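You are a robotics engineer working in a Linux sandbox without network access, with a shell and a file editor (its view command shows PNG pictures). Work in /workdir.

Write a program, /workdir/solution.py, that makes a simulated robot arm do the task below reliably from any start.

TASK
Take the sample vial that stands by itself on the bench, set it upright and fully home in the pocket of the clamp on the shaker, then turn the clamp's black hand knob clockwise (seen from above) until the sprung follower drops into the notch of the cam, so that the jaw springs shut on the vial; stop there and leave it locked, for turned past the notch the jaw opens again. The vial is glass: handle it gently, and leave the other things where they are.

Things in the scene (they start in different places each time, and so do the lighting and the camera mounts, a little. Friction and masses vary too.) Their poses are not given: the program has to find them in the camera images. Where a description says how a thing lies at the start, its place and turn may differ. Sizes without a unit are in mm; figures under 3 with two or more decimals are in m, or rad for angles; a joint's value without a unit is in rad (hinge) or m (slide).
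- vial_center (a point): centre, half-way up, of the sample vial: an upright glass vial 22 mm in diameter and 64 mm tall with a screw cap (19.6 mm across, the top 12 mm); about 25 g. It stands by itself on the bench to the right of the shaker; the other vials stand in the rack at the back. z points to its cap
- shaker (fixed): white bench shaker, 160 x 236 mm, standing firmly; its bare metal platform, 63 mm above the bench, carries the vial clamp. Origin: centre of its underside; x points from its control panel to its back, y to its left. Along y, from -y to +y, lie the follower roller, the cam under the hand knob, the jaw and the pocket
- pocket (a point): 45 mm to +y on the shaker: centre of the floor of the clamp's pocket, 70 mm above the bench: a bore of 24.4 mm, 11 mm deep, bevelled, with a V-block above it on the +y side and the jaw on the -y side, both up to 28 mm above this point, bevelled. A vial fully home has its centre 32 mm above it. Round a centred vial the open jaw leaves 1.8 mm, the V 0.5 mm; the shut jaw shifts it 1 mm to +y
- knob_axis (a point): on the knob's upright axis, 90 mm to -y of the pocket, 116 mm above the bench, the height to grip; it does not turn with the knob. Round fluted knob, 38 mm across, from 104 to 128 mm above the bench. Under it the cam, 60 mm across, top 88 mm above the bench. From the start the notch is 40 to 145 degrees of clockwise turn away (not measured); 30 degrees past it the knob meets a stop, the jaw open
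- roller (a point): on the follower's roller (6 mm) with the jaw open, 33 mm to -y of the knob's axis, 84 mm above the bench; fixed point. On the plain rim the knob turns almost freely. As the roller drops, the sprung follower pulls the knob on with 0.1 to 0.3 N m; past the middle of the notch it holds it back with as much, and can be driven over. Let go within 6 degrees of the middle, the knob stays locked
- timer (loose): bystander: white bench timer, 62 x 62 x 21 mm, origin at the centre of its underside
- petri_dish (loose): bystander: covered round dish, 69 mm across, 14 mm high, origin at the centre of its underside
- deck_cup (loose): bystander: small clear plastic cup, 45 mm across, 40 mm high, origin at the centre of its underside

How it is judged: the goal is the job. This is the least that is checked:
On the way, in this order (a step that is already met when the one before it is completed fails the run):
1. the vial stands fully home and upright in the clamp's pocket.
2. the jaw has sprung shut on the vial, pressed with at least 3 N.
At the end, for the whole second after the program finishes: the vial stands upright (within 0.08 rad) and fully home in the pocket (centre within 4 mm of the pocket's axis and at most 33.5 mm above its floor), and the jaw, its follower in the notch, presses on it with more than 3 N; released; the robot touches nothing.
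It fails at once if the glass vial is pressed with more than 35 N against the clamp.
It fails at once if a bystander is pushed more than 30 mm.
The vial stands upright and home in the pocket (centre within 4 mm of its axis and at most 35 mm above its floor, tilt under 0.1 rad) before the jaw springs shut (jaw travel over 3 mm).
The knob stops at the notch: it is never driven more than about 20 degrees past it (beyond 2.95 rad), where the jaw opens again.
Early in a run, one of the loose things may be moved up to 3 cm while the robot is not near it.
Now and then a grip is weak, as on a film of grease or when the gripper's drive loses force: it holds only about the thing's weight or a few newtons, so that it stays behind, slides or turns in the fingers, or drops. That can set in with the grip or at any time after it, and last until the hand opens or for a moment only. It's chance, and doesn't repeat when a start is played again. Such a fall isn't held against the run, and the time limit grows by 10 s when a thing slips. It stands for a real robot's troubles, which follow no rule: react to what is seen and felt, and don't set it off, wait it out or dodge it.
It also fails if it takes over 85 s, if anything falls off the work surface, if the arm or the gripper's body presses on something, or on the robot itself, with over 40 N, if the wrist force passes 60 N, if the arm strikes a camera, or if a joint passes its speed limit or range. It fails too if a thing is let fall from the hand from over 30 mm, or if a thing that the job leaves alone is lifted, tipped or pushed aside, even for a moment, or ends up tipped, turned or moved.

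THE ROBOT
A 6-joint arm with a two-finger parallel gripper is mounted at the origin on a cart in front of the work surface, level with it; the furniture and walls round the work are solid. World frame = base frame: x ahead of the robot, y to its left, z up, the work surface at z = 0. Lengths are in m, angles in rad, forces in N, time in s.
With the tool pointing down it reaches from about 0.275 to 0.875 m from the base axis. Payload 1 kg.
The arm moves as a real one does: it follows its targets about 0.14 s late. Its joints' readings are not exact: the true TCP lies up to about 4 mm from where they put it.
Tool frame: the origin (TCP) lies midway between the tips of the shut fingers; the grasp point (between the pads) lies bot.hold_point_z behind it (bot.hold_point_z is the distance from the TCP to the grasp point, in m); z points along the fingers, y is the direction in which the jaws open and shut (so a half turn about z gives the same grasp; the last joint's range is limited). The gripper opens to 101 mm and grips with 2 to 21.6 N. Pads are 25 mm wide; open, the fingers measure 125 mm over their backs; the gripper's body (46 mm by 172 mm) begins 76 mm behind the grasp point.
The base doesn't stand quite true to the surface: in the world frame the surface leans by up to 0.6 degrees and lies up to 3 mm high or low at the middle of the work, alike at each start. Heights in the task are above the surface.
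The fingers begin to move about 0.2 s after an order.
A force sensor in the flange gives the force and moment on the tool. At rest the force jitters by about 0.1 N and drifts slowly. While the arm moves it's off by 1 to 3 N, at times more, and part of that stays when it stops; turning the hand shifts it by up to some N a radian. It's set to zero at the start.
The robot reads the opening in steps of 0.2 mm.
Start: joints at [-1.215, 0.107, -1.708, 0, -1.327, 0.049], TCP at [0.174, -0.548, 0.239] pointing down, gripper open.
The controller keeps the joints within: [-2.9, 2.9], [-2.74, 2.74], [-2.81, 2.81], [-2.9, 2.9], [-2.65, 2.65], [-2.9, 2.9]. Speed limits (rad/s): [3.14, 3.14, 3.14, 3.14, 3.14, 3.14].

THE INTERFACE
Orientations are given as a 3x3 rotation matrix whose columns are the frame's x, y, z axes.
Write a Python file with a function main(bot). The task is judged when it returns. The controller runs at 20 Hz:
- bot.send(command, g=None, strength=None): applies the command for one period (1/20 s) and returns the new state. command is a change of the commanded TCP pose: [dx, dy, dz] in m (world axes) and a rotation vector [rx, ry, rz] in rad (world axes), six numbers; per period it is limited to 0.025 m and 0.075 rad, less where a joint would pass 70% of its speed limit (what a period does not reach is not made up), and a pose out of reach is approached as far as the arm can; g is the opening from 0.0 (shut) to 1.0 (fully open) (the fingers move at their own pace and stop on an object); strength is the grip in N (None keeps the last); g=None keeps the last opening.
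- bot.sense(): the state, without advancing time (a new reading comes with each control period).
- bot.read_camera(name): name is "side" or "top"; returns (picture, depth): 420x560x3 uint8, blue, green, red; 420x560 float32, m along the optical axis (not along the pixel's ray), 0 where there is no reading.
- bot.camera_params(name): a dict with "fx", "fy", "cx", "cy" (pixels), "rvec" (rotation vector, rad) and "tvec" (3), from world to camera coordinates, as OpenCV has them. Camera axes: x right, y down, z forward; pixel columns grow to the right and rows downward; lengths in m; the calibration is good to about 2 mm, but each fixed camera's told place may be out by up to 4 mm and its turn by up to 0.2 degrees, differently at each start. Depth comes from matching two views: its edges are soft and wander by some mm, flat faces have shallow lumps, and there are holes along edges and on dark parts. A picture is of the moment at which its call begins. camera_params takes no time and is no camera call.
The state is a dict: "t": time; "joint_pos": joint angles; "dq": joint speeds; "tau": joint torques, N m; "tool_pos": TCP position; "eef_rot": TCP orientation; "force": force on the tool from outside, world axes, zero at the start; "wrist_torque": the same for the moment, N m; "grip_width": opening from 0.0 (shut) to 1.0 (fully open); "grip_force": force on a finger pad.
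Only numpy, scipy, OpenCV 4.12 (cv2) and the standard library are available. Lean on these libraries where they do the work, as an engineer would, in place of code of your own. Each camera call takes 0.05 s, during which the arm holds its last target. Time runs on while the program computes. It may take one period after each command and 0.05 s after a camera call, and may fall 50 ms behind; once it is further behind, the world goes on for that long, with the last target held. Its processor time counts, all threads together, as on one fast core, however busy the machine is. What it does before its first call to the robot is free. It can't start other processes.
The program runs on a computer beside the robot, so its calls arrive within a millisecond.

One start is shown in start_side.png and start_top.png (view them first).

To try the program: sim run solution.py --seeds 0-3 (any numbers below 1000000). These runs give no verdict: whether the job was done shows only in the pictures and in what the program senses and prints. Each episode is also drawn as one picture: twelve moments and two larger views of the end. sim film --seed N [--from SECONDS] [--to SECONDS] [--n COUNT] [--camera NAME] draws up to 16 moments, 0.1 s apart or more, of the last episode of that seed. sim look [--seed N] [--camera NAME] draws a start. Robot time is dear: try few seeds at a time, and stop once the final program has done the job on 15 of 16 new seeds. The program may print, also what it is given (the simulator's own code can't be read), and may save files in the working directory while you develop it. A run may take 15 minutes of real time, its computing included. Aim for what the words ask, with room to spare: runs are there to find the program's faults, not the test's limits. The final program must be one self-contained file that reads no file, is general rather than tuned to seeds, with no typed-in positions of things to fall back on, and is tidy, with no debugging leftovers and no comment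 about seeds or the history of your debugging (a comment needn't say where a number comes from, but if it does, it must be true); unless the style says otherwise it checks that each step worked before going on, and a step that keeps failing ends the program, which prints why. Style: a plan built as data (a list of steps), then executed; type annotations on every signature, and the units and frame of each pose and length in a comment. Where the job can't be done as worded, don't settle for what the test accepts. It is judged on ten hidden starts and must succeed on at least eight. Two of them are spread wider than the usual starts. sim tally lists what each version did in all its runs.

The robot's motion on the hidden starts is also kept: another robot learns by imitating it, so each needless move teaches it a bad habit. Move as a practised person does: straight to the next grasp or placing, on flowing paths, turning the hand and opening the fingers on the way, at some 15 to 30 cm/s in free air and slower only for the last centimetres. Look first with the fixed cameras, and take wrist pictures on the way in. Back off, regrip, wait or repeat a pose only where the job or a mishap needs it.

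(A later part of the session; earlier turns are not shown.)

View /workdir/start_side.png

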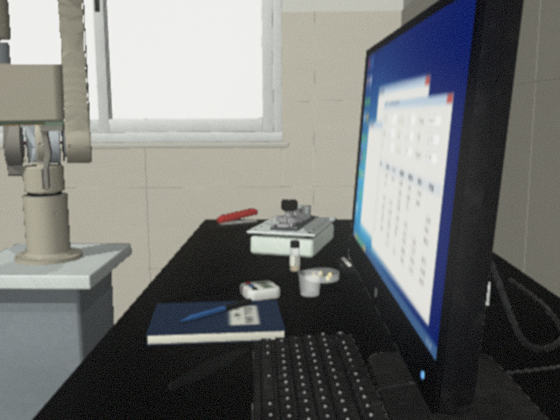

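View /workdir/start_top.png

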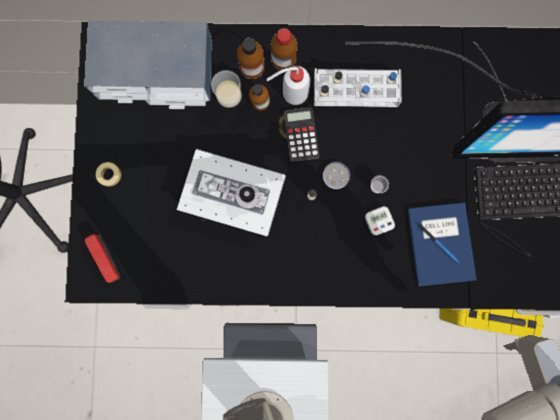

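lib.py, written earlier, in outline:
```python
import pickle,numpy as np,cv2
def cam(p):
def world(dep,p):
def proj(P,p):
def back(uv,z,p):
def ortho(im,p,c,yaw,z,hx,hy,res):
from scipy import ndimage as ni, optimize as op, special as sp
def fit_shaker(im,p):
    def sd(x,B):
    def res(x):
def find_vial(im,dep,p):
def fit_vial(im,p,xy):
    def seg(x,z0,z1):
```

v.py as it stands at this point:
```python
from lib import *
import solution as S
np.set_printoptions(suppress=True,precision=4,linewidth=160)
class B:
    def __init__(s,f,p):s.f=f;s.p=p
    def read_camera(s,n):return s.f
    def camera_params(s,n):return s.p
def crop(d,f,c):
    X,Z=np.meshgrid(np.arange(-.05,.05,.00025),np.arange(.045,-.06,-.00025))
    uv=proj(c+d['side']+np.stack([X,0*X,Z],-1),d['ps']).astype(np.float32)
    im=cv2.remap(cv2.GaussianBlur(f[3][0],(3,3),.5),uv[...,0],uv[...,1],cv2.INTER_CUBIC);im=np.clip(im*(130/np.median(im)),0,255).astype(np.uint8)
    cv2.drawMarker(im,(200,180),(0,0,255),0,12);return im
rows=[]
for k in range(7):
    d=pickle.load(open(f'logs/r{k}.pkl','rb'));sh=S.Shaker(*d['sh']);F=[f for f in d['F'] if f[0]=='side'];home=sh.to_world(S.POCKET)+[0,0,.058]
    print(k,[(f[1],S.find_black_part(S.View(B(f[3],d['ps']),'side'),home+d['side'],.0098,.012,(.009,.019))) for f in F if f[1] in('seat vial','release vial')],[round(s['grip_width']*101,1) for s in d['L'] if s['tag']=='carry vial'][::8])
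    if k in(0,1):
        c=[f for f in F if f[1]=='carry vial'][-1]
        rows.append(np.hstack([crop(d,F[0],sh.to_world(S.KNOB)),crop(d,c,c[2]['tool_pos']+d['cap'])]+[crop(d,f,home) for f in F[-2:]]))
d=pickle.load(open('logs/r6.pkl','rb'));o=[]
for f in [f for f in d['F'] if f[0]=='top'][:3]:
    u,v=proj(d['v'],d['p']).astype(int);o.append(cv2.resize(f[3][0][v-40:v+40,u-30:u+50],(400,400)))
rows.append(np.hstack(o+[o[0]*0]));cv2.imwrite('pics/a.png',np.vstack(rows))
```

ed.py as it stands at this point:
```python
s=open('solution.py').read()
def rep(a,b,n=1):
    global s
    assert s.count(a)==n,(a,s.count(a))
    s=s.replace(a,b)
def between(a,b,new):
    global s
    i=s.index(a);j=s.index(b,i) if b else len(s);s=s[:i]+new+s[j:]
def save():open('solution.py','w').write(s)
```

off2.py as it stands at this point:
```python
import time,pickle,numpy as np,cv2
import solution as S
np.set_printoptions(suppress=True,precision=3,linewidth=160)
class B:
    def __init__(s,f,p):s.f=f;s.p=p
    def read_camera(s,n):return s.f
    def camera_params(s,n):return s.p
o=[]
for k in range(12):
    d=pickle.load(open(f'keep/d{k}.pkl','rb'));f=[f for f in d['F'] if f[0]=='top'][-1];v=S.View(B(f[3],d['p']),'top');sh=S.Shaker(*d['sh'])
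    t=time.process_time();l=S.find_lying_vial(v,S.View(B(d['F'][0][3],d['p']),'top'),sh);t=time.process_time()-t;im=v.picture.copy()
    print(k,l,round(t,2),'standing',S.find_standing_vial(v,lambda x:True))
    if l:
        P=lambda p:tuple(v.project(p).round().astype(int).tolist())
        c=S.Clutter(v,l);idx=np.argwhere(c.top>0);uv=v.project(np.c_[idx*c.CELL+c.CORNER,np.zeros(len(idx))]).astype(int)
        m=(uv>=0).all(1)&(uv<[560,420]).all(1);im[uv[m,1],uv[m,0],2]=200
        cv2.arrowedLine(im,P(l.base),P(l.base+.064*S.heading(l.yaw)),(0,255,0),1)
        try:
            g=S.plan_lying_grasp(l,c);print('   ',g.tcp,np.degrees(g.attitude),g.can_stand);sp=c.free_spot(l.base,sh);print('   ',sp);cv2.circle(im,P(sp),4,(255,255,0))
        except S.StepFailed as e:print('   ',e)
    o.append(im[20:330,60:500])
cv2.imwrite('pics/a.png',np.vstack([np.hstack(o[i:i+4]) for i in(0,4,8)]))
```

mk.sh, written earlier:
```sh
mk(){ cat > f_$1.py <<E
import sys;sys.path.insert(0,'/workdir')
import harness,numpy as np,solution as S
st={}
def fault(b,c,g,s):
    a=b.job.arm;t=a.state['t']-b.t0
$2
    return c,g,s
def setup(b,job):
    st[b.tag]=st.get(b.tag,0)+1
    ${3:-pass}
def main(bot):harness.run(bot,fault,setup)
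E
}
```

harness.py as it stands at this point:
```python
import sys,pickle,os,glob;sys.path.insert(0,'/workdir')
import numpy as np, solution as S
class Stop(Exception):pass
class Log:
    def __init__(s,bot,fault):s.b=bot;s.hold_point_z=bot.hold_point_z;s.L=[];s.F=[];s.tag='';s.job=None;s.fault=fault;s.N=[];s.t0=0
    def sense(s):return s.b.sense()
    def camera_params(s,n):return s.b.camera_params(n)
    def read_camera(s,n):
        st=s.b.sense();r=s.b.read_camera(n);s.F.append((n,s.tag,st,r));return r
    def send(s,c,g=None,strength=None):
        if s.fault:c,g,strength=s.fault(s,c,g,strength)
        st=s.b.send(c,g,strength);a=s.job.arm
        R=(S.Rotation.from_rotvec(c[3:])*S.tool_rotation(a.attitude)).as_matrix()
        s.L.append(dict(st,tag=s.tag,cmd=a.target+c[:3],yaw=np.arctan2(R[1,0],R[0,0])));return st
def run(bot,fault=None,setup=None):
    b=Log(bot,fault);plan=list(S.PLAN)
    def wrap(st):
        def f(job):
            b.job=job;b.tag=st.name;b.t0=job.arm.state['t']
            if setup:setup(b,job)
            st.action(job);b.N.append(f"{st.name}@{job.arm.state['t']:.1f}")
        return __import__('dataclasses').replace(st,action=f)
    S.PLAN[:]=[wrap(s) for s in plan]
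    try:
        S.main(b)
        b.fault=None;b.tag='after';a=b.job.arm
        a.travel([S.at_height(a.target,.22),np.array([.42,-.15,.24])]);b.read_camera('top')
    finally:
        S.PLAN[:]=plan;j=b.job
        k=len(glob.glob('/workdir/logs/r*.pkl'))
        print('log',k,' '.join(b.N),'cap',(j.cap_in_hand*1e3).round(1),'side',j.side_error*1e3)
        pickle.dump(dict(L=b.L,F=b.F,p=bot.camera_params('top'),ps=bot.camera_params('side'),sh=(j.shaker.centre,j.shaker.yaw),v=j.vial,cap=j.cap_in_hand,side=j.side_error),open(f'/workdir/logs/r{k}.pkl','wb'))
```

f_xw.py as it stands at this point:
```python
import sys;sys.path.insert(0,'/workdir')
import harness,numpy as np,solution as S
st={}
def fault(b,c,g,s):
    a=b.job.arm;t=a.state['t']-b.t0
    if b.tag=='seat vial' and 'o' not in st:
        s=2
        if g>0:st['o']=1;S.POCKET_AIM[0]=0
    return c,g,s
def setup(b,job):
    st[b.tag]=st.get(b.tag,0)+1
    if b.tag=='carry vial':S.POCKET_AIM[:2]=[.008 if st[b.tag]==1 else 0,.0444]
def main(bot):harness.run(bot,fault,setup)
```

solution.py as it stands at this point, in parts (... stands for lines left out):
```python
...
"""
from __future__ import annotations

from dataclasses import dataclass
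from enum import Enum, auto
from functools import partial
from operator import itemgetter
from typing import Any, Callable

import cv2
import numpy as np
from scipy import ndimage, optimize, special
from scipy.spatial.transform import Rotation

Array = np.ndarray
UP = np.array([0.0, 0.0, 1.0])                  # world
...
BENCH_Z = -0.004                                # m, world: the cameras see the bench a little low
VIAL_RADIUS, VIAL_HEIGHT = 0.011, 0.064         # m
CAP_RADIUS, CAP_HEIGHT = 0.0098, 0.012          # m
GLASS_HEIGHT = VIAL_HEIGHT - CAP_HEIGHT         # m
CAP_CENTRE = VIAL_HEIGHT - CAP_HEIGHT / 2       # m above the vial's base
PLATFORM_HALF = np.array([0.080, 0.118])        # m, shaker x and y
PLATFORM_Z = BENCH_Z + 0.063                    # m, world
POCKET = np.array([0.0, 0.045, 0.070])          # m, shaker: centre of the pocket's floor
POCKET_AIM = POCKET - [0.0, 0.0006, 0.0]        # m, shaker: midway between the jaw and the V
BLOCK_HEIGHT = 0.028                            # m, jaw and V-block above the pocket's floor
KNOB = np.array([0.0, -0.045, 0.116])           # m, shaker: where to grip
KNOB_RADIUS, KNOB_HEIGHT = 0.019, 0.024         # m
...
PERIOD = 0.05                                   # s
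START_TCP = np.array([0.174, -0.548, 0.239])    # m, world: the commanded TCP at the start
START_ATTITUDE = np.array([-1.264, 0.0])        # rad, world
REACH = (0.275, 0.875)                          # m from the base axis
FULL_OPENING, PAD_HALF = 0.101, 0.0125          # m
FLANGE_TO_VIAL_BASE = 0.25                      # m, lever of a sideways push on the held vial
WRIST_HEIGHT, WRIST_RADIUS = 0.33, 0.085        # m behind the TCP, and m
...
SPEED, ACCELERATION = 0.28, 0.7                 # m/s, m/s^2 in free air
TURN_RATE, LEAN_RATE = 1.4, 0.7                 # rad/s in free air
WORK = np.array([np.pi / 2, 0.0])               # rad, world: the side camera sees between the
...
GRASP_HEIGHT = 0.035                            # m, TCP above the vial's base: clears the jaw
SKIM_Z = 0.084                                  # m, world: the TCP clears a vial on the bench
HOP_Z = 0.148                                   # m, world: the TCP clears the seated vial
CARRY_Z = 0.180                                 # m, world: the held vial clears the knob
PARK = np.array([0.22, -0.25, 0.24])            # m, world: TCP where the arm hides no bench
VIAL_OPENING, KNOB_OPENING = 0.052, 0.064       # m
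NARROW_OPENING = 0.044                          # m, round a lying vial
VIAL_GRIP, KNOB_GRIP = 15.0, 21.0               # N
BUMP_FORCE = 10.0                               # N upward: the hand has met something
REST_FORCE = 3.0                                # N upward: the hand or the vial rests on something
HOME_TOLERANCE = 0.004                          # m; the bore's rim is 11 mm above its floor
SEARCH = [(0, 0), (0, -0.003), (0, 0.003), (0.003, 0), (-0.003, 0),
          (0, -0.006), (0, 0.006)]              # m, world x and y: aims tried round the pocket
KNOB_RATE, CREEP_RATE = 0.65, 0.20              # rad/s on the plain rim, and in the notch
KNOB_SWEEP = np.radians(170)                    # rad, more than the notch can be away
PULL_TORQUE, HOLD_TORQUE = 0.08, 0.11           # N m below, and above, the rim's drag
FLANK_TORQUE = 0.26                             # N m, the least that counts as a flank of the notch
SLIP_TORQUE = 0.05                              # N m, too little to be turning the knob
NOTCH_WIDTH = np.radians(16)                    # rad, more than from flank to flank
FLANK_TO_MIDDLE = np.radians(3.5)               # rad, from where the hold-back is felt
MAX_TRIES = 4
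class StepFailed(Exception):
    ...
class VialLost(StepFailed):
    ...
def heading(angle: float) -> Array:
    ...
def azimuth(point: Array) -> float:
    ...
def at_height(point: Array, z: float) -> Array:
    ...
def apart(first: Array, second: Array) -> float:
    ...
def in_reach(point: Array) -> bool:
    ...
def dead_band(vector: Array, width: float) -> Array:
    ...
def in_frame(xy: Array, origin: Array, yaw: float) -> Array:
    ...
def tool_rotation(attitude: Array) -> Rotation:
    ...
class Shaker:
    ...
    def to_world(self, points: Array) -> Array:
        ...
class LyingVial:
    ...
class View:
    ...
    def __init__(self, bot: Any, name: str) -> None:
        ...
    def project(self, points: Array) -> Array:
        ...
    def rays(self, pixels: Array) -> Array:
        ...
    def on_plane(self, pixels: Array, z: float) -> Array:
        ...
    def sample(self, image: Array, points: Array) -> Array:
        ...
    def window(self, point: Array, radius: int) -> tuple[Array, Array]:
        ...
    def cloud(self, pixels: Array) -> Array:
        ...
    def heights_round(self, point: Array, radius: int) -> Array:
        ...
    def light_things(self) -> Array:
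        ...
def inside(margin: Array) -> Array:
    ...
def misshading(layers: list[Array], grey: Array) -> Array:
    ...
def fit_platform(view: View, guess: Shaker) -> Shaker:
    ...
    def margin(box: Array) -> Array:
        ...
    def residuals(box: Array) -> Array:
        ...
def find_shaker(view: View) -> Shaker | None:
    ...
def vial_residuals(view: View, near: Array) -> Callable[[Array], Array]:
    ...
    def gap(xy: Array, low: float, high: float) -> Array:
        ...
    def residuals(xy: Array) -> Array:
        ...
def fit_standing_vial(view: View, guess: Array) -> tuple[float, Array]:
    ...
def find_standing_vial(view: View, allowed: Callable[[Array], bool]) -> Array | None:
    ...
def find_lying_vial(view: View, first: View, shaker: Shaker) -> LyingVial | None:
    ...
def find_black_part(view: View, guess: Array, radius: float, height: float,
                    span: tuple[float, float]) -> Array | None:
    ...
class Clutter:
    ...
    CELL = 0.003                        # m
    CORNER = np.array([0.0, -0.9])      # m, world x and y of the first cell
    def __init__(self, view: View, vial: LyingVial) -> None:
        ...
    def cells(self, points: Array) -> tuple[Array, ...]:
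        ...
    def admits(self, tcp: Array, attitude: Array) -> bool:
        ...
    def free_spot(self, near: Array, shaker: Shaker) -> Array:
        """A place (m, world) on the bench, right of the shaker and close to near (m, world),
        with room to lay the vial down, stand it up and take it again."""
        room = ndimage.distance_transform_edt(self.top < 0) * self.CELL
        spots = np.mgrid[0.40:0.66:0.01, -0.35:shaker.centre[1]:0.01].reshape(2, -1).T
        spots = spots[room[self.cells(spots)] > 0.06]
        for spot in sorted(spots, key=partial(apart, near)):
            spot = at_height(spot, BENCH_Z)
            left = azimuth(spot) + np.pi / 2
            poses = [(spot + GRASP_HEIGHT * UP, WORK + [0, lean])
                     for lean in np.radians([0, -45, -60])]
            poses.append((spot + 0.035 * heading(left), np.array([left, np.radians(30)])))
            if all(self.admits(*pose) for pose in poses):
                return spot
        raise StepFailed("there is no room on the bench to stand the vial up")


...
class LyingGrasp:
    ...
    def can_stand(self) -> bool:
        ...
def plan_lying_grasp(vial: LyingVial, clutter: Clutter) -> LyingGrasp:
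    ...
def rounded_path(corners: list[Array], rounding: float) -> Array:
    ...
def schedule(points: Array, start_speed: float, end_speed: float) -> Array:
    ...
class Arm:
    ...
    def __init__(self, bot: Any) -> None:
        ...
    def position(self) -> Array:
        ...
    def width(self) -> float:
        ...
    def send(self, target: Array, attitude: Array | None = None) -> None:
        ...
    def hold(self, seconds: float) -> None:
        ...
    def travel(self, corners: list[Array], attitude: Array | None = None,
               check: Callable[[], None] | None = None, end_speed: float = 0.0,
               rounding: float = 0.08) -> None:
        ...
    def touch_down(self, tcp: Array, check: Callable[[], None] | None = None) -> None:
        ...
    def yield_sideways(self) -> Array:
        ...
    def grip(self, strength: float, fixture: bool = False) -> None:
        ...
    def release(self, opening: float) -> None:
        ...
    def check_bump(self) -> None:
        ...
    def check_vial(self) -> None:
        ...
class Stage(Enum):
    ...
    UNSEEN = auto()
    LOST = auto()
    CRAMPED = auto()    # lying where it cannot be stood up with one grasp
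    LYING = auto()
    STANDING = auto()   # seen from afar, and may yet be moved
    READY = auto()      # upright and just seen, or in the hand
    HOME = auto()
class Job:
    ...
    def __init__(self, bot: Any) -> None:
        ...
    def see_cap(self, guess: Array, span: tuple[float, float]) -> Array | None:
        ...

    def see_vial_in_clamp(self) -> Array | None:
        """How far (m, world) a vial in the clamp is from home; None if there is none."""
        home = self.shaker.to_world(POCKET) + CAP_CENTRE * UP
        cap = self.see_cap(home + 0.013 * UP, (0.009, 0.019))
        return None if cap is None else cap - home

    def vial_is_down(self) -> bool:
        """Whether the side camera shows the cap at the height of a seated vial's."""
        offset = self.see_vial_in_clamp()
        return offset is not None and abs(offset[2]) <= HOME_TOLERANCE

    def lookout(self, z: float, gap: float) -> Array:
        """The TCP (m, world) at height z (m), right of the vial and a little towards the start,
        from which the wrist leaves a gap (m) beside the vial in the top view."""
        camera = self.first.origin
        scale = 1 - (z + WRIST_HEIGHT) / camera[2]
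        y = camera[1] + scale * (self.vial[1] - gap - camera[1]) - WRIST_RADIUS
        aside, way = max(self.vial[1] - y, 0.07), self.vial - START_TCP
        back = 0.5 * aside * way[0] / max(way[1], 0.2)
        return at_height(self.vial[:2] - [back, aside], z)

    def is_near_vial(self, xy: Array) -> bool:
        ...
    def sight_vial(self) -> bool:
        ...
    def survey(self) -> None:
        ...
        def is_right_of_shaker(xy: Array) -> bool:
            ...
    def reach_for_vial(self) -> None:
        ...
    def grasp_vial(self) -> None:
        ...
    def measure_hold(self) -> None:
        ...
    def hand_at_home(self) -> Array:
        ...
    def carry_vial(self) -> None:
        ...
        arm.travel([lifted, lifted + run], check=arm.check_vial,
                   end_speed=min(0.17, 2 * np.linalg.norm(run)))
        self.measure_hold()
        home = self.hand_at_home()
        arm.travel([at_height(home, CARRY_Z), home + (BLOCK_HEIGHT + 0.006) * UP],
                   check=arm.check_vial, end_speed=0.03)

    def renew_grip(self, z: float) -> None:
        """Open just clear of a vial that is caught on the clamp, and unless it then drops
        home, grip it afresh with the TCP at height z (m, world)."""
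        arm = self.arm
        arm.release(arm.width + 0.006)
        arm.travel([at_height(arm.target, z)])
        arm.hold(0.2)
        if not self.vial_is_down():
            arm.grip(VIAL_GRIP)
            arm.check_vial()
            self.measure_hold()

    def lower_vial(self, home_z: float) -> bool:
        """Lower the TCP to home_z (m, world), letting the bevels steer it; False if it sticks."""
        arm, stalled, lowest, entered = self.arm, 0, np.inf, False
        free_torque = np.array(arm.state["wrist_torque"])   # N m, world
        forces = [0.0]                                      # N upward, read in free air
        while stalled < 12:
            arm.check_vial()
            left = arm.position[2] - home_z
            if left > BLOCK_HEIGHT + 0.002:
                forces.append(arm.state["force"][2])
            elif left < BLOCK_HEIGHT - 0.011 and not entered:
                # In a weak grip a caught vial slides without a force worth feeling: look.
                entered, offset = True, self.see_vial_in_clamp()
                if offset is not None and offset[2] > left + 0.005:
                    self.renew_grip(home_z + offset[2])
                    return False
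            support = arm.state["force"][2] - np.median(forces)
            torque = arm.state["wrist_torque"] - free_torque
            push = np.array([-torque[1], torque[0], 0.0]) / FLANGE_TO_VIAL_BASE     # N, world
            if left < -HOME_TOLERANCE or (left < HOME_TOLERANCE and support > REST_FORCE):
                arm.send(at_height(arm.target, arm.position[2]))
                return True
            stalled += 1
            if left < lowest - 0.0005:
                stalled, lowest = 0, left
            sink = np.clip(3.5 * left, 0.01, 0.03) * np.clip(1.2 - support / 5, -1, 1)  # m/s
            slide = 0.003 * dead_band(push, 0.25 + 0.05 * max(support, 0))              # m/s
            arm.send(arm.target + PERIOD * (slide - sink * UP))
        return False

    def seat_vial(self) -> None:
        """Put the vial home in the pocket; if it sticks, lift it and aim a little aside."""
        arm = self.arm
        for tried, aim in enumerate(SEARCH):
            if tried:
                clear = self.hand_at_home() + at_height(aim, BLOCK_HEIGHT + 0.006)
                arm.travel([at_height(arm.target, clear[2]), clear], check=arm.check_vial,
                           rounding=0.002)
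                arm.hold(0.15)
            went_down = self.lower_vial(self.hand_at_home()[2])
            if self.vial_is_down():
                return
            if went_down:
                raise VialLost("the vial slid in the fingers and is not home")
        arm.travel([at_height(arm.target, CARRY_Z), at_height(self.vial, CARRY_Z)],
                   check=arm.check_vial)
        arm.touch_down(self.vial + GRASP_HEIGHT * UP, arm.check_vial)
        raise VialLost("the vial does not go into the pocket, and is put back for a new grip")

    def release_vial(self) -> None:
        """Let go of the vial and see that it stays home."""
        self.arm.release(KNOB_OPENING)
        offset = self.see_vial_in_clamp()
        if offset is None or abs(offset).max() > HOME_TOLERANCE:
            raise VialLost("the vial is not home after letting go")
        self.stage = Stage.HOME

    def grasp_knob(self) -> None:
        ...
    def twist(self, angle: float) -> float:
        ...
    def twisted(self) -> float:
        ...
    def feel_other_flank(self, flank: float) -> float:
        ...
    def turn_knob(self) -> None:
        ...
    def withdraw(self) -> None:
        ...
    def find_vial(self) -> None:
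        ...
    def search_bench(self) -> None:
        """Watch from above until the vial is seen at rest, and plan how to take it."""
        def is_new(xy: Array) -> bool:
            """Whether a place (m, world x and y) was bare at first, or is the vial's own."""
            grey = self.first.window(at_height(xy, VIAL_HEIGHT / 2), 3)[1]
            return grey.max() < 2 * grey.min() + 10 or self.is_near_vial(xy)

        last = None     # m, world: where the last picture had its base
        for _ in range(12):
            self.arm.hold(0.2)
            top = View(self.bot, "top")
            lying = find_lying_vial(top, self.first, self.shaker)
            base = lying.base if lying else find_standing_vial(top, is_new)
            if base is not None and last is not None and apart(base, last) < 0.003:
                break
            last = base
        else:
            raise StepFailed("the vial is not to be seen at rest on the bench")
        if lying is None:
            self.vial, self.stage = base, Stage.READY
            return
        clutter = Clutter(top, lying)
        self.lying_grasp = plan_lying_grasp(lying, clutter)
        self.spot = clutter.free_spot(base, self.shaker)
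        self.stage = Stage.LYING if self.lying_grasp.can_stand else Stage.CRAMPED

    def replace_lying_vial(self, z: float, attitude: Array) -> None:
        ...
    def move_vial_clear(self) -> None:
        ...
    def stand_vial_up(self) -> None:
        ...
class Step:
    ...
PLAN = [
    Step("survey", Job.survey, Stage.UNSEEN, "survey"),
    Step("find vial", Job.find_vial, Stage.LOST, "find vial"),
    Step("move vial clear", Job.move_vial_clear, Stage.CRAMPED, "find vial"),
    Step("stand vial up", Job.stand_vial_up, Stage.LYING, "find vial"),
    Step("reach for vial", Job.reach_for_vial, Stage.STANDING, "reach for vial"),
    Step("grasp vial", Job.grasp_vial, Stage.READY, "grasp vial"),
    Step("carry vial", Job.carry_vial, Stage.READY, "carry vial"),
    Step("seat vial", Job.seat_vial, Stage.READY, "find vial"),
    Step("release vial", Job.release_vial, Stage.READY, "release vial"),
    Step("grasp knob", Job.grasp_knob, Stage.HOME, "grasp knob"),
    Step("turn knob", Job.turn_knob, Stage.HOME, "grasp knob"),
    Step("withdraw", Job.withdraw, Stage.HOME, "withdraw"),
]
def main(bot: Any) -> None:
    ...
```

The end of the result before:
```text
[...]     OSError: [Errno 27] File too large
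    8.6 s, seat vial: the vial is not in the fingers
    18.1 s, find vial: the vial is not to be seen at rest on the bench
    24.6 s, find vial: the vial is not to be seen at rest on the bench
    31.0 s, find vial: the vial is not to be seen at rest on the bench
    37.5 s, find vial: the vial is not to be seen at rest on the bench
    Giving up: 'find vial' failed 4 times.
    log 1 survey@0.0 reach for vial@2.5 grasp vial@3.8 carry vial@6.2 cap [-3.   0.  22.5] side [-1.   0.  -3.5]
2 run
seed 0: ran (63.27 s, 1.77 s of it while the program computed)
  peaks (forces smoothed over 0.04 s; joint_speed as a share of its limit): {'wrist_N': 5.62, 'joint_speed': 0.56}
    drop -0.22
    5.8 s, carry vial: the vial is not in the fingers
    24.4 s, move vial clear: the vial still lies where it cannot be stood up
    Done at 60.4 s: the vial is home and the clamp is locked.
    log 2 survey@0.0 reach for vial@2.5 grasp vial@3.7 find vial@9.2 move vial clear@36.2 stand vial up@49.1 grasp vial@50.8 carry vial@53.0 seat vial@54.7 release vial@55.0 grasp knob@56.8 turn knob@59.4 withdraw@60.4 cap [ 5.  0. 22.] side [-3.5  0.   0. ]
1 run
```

```bash
cd /workdir; cat > v.py <<'E'
from lib import *
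import solution as S
d=pickle.load(open('logs/r0.pkl','rb'));sh=S.Shaker(*d['sh']);o=[]
for f in [f for f in d['F'] if f[0]=='side' and f[1] in('seat vial',)][:4]:
    X,Z=np.meshgrid(np.arange(-.05,.05,.00025),np.arange(.06,-.06,-.00025))
    uv=proj(sh.to_world(S.POCKET)+[0,0,.058]+d['side']+np.stack([X,0*X,Z],-1),d['ps']).astype(np.float32)
    im=cv2.remap(f[3][0],uv[...,0],uv[...,1],cv2.INTER_CUBIC);o.append(np.clip(im*(130/np.median(im)),0,255).astype(np.uint8));print(f[2]['t'],f[2]['grip_width']*101)
d=pickle.load(open('logs/r2.pkl','rb'));F=[f for f in d['F'] if f[0]=='top' and f[1] in('find vial','move vial clear')]
r=np.hstack([cv2.resize(f[3][0][60:330,180:450],(400,400)) for f in (F[1],F[3],F[-1],F[-1])])
cv2.imwrite('pics/a.png',np.vstack([np.hstack((o*4)[:4]),r]))
E
python3 v.py; ls -t pics | head -4
```

View /workdir/pics/a.png

```bash
cd /workdir; cp $(ls -t pics/film_*_17.png | head -1) pics/b.png
```

View /workdir/pics/b.png

```text
7.35 21.52741711336113
8.15 27.643160611475086
41.4583 20.793527893587452
42.4083 20.793527893587452
a.png
film_54_0.png
film_53_17.png
film_53_16.png
```

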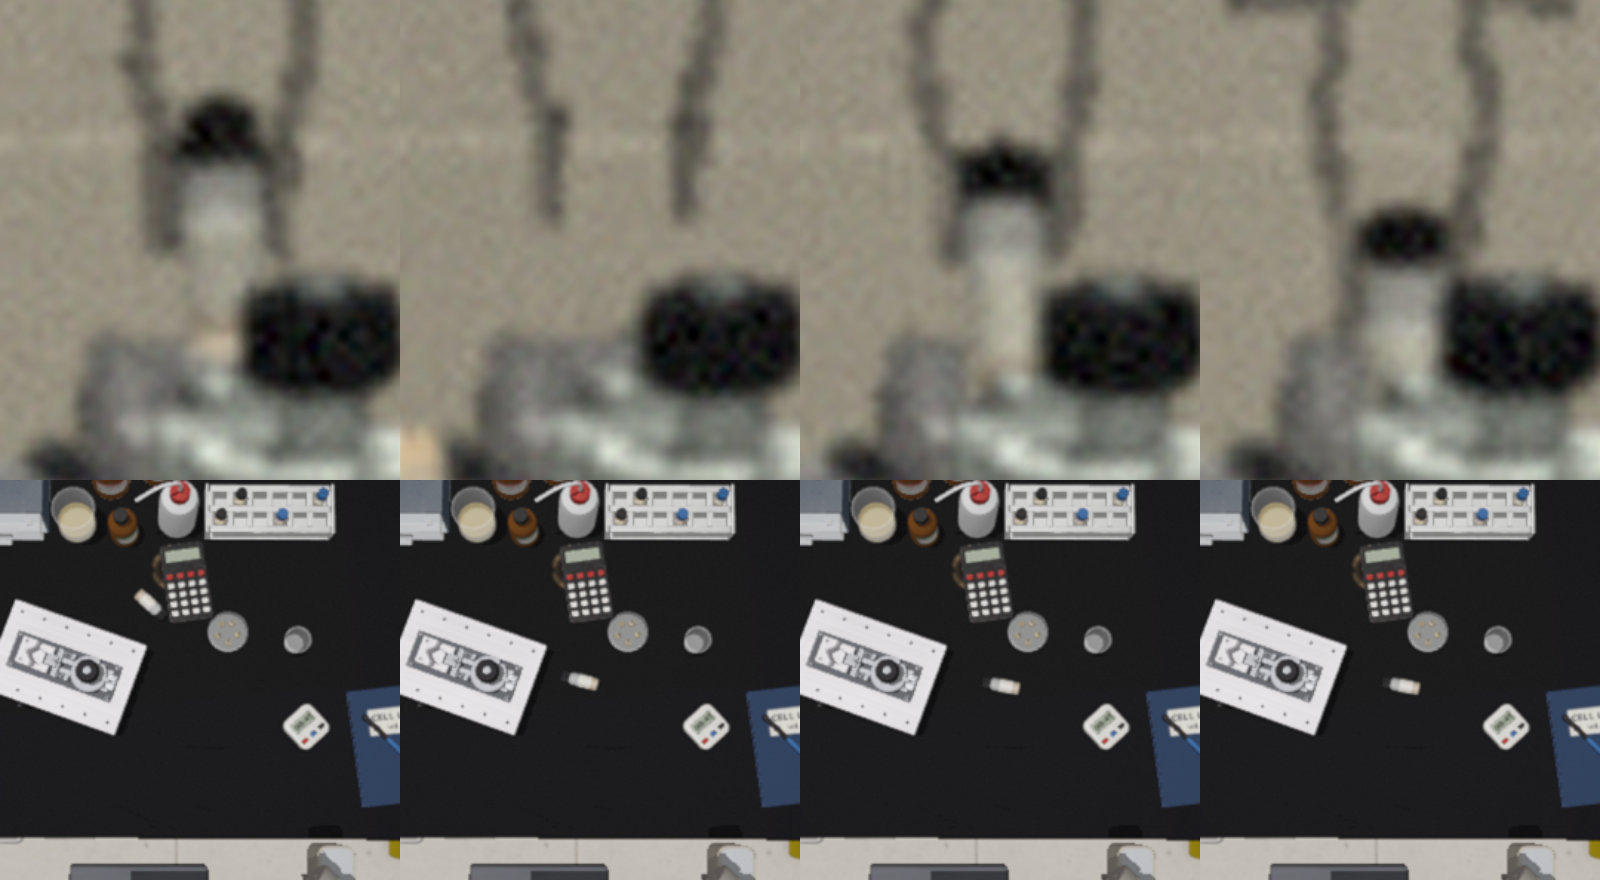

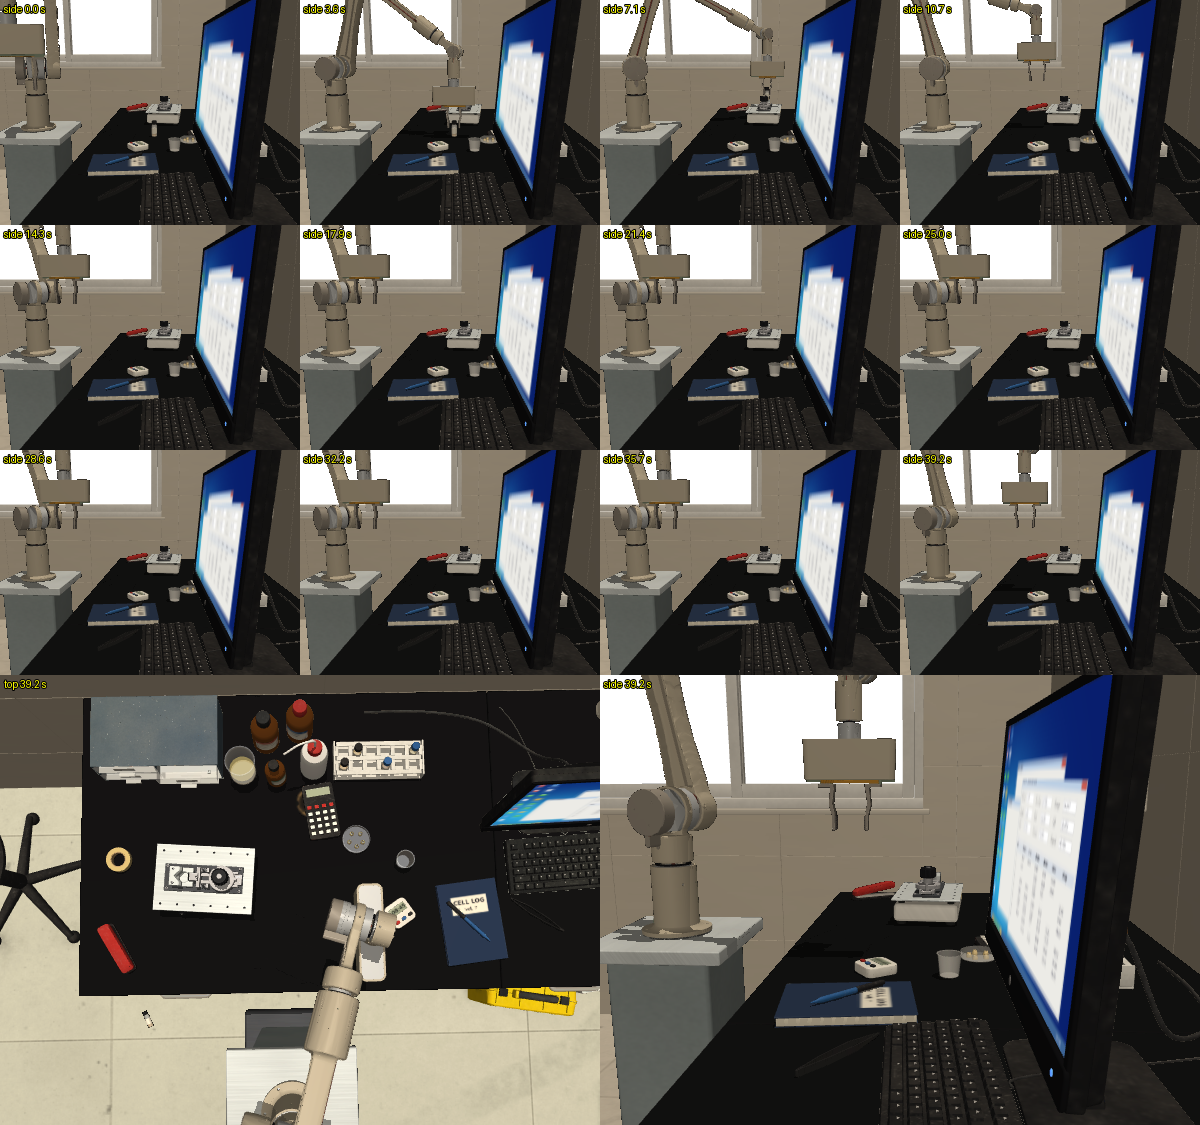

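```bash
cd /workdir; python3 - <<'E'
from ed import *
between("    def renew_grip","    def lower_vial",'''    def put_vial_back(self, why: str) -> NoReturn:
        """Return the vial to where it stood, for a new grip: let go on the clamp, it would fall."""
        arm = self.arm
        arm.travel([at_height(arm.target, CARRY_Z), at_height(self.vial, CARRY_Z)],
                   check=arm.check_vial)
        arm.touch_down(self.vial + (GRASP_HEIGHT - 0.005) * UP, arm.check_vial)
        raise VialLost(f"{why}, and was put back for a new grip")

''')
rep("Any, Callable","Any, Callable, NoReturn")
rep('''                    self.renew_grip(home_z + offset[2])
                    return False
''','''                    self.put_vial_back("the vial caught on the clamp and slid in the fingers")
''')
between('''        arm.travel([at_height(arm.target, CARRY_Z), at_height(self.vial, CARRY_Z)],
                   check=arm.check_vial)
        arm.touch_down(self.vial + GRASP''',"    def release_vial",'''        self.put_vial_back("the vial does not go into the pocket")

''')
between("    def vial_is_down","    def lookout","")
rep('''            if self.vial_is_down():
''','''            offset = self.see_vial_in_clamp()
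            if offset is not None and abs(offset[2]) <= HOME_TOLERANCE:
''')
rep("spot + 0.035 * heading(left)","spot + 0.05 * heading(left)")
rep("for _ in range(12):\n            self.arm.hold(0.2)","for _ in range(8):\n            self.arm.hold(0.2)")
save()
s=open('harness.py').read()
s=s.replace("s.F.append((n,s.tag,st,r))","len(s.F)<28 and s.F.append((n,s.tag,st,r))");open('harness.py','w').write(s)
E
. ./mk.sh
mk xw "    if b.tag=='seat vial' and st['seat vial']==1:s=2" "if b.tag=='carry vial':S.POCKET_AIM[:2]=[.008 if st[b.tag]==1 else 0,.0444]"
rm logs/r*; sim run f_xw.py --seeds 16-17 | grep -vE "drawn|printed"; python3 off2.py | grep -c "no room"
```

```text
seed 16: ran (28.1 s)
  peaks (forces smoothed over 0.04 s; joint_speed as a share of its limit): {'wrist_N': 5.9, 'joint_speed': 0.37}
    11.6 s, seat vial: the vial caught on the clamp and slid in the fingers, and was put back for a new grip
    Done at 25.1 s: the vial is home and the clamp is locked.
    log 1 survey@0.0 reach for vial@2.5 grasp vial@3.6 carry vial@6.3 find vial@13.2 grasp vial@14.8 carry vial@17.4 seat vial@19.1 release vial@19.4 grasp knob@21.1 turn knob@24.1 withdraw@25.1 cap [-1.5  0.  22. ] side [ 0.5  0.  -1. ]
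seed 17: ran (29.05 s)
  peaks (forces smoothed over 0.04 s; joint_speed as a share of its limit): {'wrist_N': 4.4, 'joint_speed': 0.37}
    11.2 s, seat vial: the vial caught on the clamp and slid in the fingers, and was put back for a new grip
    Done at 26.1 s: the vial is home and the clamp is locked.
    log 0 survey@0.0 reach for vial@2.5 grasp vial@3.8 carry vial@6.2 find vial@12.9 grasp vial@14.7 carry vial@17.1 seat vial@18.6 release vial@19.0 grasp knob@20.8 turn knob@25.1 withdraw@26.1 cap [-3.5  0.  22.5] side [-1.   0.  -3.5]
2 run
2
```

```bash
cd /workdir; cat > v.py <<'E'
from lib import *
import glob,solution as S
class B:
    def __init__(s,f,p):s.f=f;s.p=p
    def read_camera(s,n):return s.f
    def camera_params(s,n):return s.p
o=[]
for fn in sorted(glob.glob('keep/e*.pkl'))+glob.glob('logs/r*.pkl'):
    d=pickle.load(open(fn,'rb'));F=[f for f in d['F'] if f[0]=='top'];sh=S.Shaker(*d['sh'])
    V=[S.View(B(f[3],d['p']),'top') for f in(F[0],F[-1])]
    X,Y=np.mgrid[-.02:.02:.001,-.004:.016:.0005]
    g=lambda v,dy:v.sample(v.grey,sh.to_world(np.stack([X,Y+dy,X*0+.09],-1).reshape(-1,3)))
    dys=np.arange(-.002,.007,.0002);c=[np.corrcoef(g(V[0],0),g(V[1],dy))[0,1] for dy in dys]
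    v0=S.find_standing_vial(V[0],lambda x:x[1]<sh.centre[1])
    print(fn,'jaw carriage shift mm',round(dys[np.argmax(c)]*1e3,1),round(max(c),2),'spot',S.Clutter(V[0],S.LyingVial(v0-[.03,0,0],0.)).free_spot(v0,sh).round(2))
E
python3 v.py; sed -n '/^class Job/,/def grasp_knob/p' solution.py | grep -n "def " ; awk 'length>102' solution.py; sim run solution.py --seeds 100-107 | grep -v printed
```

```text
keep/e0.pkl jaw carriage shift mm 2.8 0.96 spot [ 0.48 -0.13 -0.  ]
keep/e1.pkl jaw carriage shift mm 2.8 0.93 spot [ 0.47 -0.17 -0.  ]
keep/e2.pkl jaw carriage shift mm 2.8 0.95 spot [ 0.55 -0.16 -0.  ]
keep/e3.pkl jaw carriage shift mm 2.6 0.94 spot [ 0.56 -0.29 -0.  ]
keep/e4.pkl jaw carriage shift mm 3.0 0.88 spot [ 0.55 -0.2  -0.  ]
keep/e5.pkl jaw carriage shift mm 3.0 0.96 spot [ 0.52 -0.13 -0.  ]
keep/e6.pkl jaw carriage shift mm 3.2 0.95 spot [ 0.56 -0.13 -0.  ]
logs/r1.pkl jaw carriage shift mm 3.2 0.93 spot [ 0.48 -0.2  -0.  ]
logs/r0.pkl jaw carriage shift mm 3.0 0.95 spot [ 0.55 -0.17 -0.  ]
4:    def __init__(self, bot: Any) -> None:
15:    def see_cap(self, guess: Array, span: tuple[float, float]) -> Array | None:
21:    def see_vial_in_clamp(self) -> Array | None:
27:    def lookout(self, z: float, gap: float) -> Array:
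37:    def is_near_vial(self, xy: Array) -> bool:
41:    def sight_vial(self) -> bool:
48:    def survey(self) -> None:
50:        def is_right_of_shaker(xy: Array) -> bool:
68:    def reach_for_vial(self) -> None:
77:    def grasp_vial(self) -> None:
89:    def measure_hold(self) -> None:
97:    def hand_at_home(self) -> Array:
101:    def carry_vial(self) -> None:
113:    def put_vial_back(self, why: str) -> NoReturn:
121:    def lower_vial(self, home_z: float) -> bool:
150:    def seat_vial(self) -> None:
167:    def release_vial(self) -> None:
175:    def grasp_knob(self) -> None:
seed 100: ran (16.01 s, 0.11 s of it while the program computed)
  peaks (forces smoothed over 0.04 s; joint_speed as a share of its limit): {'wrist_N': 4.57, 'joint_speed': 0.34}
    Done at 14.7 s: the vial is home and the clamp is locked.
seed 101: ran (15.1 s)
  peaks (forces smoothed over 0.04 s; joint_speed as a share of its limit): {'wrist_N': 3.73, 'joint_speed': 0.34}
    Done at 13.8 s: the vial is home and the clamp is locked.
seed 102: ran (16.65 s, 0.05 s of it while the program computed)
  peaks (forces smoothed over 0.04 s; joint_speed as a share of its limit): {'wrist_N': 3.86, 'joint_speed': 0.34}
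    Done at 15.3 s: the vial is home and the clamp is locked.
seed 103: ran (15.36 s, 0.06 s of it while the program computed)
  peaks (forces smoothed over 0.04 s; joint_speed as a share of its limit): {'wrist_N': 4.3, 'joint_speed': 0.37}
    Done at 14.1 s: the vial is home and the clamp is locked.
seed 104: ran (16.15 s)
  peaks (forces smoothed over 0.04 s; joint_speed as a share of its limit): {'wrist_N': 3.97, 'joint_speed': 0.34}
    Done at 14.8 s: the vial is home and the clamp is locked.
seed 105: ran (15.9 s)
  peaks (forces smoothed over 0.04 s; joint_speed as a share of its limit): {'wrist_N': 4.76, 'joint_speed': 0.34}
    Done at 14.6 s: the vial is home and the clamp is locked.
seed 106: ran (14.56 s, 0.06 s of it while the program computed)
  peaks (forces smoothed over 0.04 s; joint_speed as a share of its limit): {'wrist_N': 4.65, 'joint_speed': 0.36}
    Done at 13.3 s: the vial is home and the clamp is locked.
seed 107: ran (15.22 s, 0.07 s of it while the program computed)
  peaks (forces smoothed over 0.04 s; joint_speed as a share of its limit): {'wrist_N': 4.03, 'joint_speed': 0.34}
    Done at 13.9 s: the vial is home and the clamp is locked.
seed 100 drawn, picture: /workdir/pics/film_64_100.png
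seed 101 drawn, picture: /workdir/pics/film_64_101.png
seed 102 drawn, picture: /workdir/pics/film_64_102.png
seed 103 drawn, picture: /workdir/pics/film_64_103.png
seed 104 drawn, picture: /workdir/pics/film_64_104.png
seed 105 drawn, picture: /workdir/pics/film_64_105.png
seed 106 drawn, picture: /workdir/pics/film_64_106.png
seed 107 drawn, picture: /workdir/pics/film_64_107.png
8 run
```

```bash
cd /workdir; sim run solution.py --seeds 108-115 | grep -vE "printed|drawn"; sim tally | tail -4; python3 - <<'E'
import cv2,glob,numpy as np
o=[]
for s in range(100,116):
    im=cv2.imread(sorted(glob.glob(f'/workdir/pics/film_*_{s}.png'))[-1]);a=im[775:975,120:440];b=im[800:1000,840:1000]
    o.append(np.hstack([a,b]))
cv2.imwrite('/workdir/pics/a.png',np.vstack([np.hstack(o[i:i+4]) for i in range(0,16,4)]))
E
cp pics/film_*_108.png pics/b.png
```

View /workdir/pics/a.png

View /workdir/pics/b.png

```text
seed 108: ran (15.51 s, 0.06 s of it while the program computed)
  peaks (forces smoothed over 0.04 s; joint_speed as a share of its limit): {'wrist_N': 5.76, 'joint_speed': 0.37}
    Done at 14.2 s: the vial is home and the clamp is locked.
seed 109: ran (15.91 s, 0.11 s of it while the program computed)
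  peaks (forces smoothed over 0.04 s; joint_speed as a share of its limit): {'wrist_N': 4.8, 'joint_speed': 0.34}
    Done at 14.6 s: the vial is home and the clamp is locked.
seed 110: ran (14.81 s, 0.06 s of it while the program computed)
  peaks (forces smoothed over 0.04 s; joint_speed as a share of its limit): {'wrist_N': 2.66, 'joint_speed': 0.35}
    Done at 13.5 s: the vial is home and the clamp is locked.
seed 111: ran (14.76 s, 0.06 s of it while the program computed)
  peaks (forces smoothed over 0.04 s; joint_speed as a share of its limit): {'wrist_N': 6.18, 'joint_speed': 0.35}
    Done at 13.5 s: the vial is home and the clamp is locked.
seed 112: ran (16.7 s)
  peaks (forces smoothed over 0.04 s; joint_speed as a share of its limit): {'wrist_N': 6.17, 'joint_speed': 0.35}
    Done at 15.4 s: the vial is home and the clamp is locked.
seed 113: ran (15.51 s, 0.06 s of it while the program computed)
  peaks (forces smoothed over 0.04 s; joint_speed as a share of its limit): {'wrist_N': 5.0, 'joint_speed': 0.35}
    Done at 14.2 s: the vial is home and the clamp is locked.
seed 114: ran (15.35 s)
  peaks (forces smoothed over 0.04 s; joint_speed as a share of its limit): {'wrist_N': 6.53, 'joint_speed': 0.35}
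    Done at 14.1 s: the vial is home and the clamp is locked.
seed 115: ran (17.4 s)
  peaks (forces smoothed over 0.04 s; joint_speed as a share of its limit): {'wrist_N': 4.89, 'joint_speed': 0.39}
    Done at 16.1 s: the vial is home and the clamp is locked.
8 run
version 16, f_y20.py: 1 runs, on seeds 15; peak wrist force 8 N, highest fall 0 mm, largest shift of a thing to be left alone 0 mm
version 17, f_xw.py: 3 runs, on seeds 16-17; peak wrist force 7 N, highest fall 33 mm, largest shift of a thing to be left alone 0 mm
version 18, f_xw.py: 2 runs, on seeds 16-17; peak wrist force 7 N, highest fall 812 mm, largest shift of a thing to be left alone 0 mm
version 19, solution.py as it stands: 16 runs, on seeds 100-115; peak wrist force 6 N, highest fall 0 mm, largest shift of a thing to be left alone 0 mm
```

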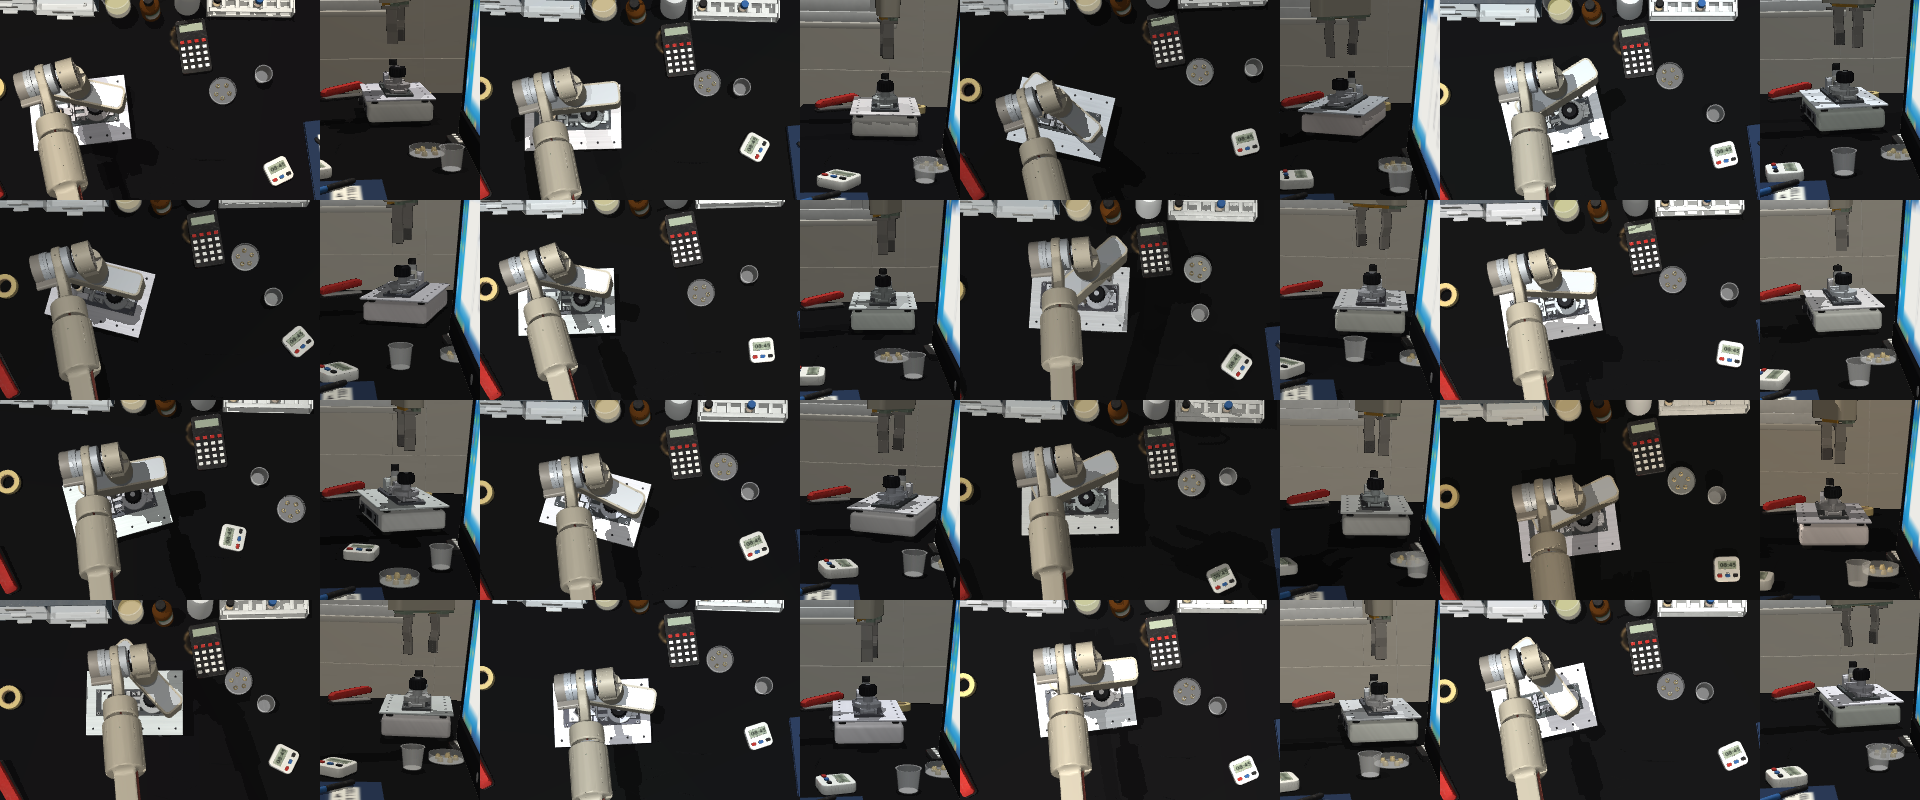

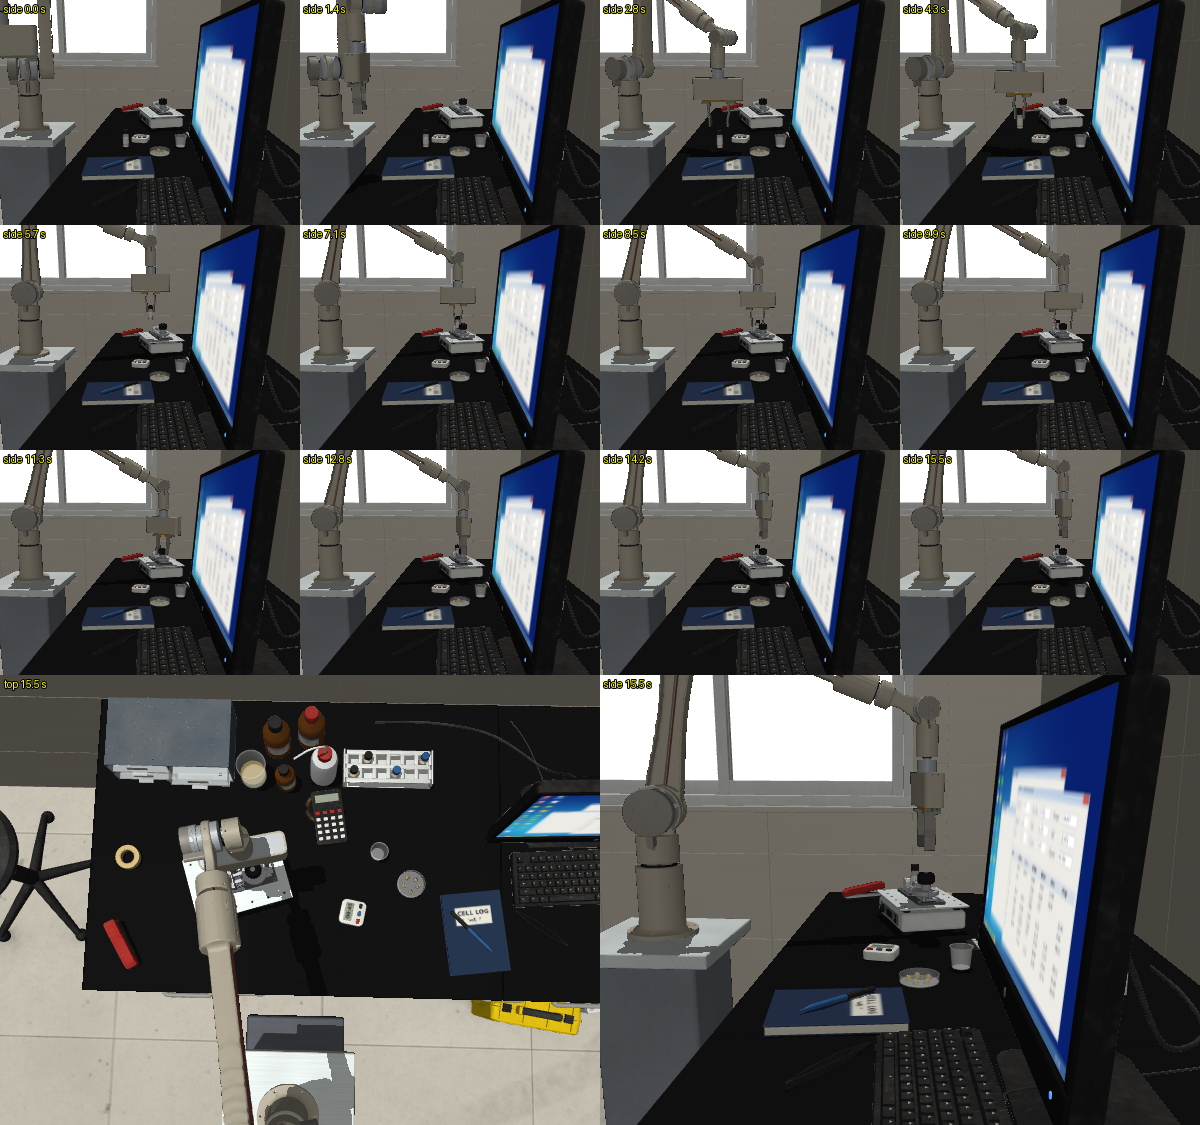

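```bash
cd /workdir; sim tally; grep -nEi "seed|debug|todo|open\(|pickle|lambda" solution.py; python3 - <<'E'
import ast
t=ast.parse(open('/workdir/solution.py').read())
print([f.name for f in ast.walk(t) if isinstance(f,ast.FunctionDef) and (f.returns is None or any(a.annotation is None and a.arg!='self' for a in f.args.args))])
names={n.id for n in ast.walk(t) if isinstance(n,ast.Name) and isinstance(n.ctx,ast.Load)}|{n.attr for n in ast.walk(t) if isinstance(n,ast.Attribute)}
print([n.id for n in ast.walk(t) if isinstance(n,ast.Name) and isinstance(n.ctx,ast.Store) and n.id not in names and n.id!='_'],[f.name for f in ast.walk(t) if isinstance(f,ast.FunctionDef) and f.name not in names])
E
wc -l solution.py
```

```text
versions 1-7: 42 runs
version 8, f_kweak.py: 1 runs, on seeds 8; peak wrist force 8 N, highest fall 0 mm, largest shift of a thing to be left alone 0 mm
version 9, f_klate.py: 1 runs, on seeds 0; peak wrist force 10 N, highest fall 0 mm, largest shift of a thing to be left alone 0 mm
version 10, f_kmom.py: 1 runs, on seeds 9; peak wrist force 4 N, highest fall 0 mm, largest shift of a thing to be left alone 0 mm
version 11, f_stay.py: 1 runs, on seeds 10; peak wrist force 4 N, highest fall 0 mm, largest shift of a thing to be left alone 0 mm
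version 12, f_yp.py: 1 runs, on seeds 11; peak wrist force 4 N, highest fall 0 mm, largest shift of a thing to be left alone 0 mm
version 13, f_ym.py: 1 runs, on seeds 12; peak wrist force 4 N, highest fall 0 mm, largest shift of a thing to be left alone 0 mm
version 14, f_xp.py: 1 runs, on seeds 13; peak wrist force 5 N, highest fall 0 mm, largest shift of a thing to be left alone 0 mm
version 15, f_y9.py: 1 runs, on seeds 14; peak wrist force 9 N, highest fall 0 mm, largest shift of a thing to be left alone 0 mm
version 16, f_y20.py: 1 runs, on seeds 15; peak wrist force 8 N, highest fall 0 mm, largest shift of a thing to be left alone 0 mm
version 17, f_xw.py: 3 runs, on seeds 16-17; peak wrist force 7 N, highest fall 33 mm, largest shift of a thing to be left alone 0 mm
version 18, f_xw.py: 2 runs, on seeds 16-17; peak wrist force 7 N, highest fall 812 mm, largest shift of a thing to be left alone 0 mm
version 19, solution.py as it stands: 16 runs, on seeds 100-115; peak wrist force 6 N, highest fall 0 mm, largest shift of a thing to be left alone 0 mm
[]
[] ['main', '__init__', '__init__', '__init__', '__init__']
972 solution.py
```

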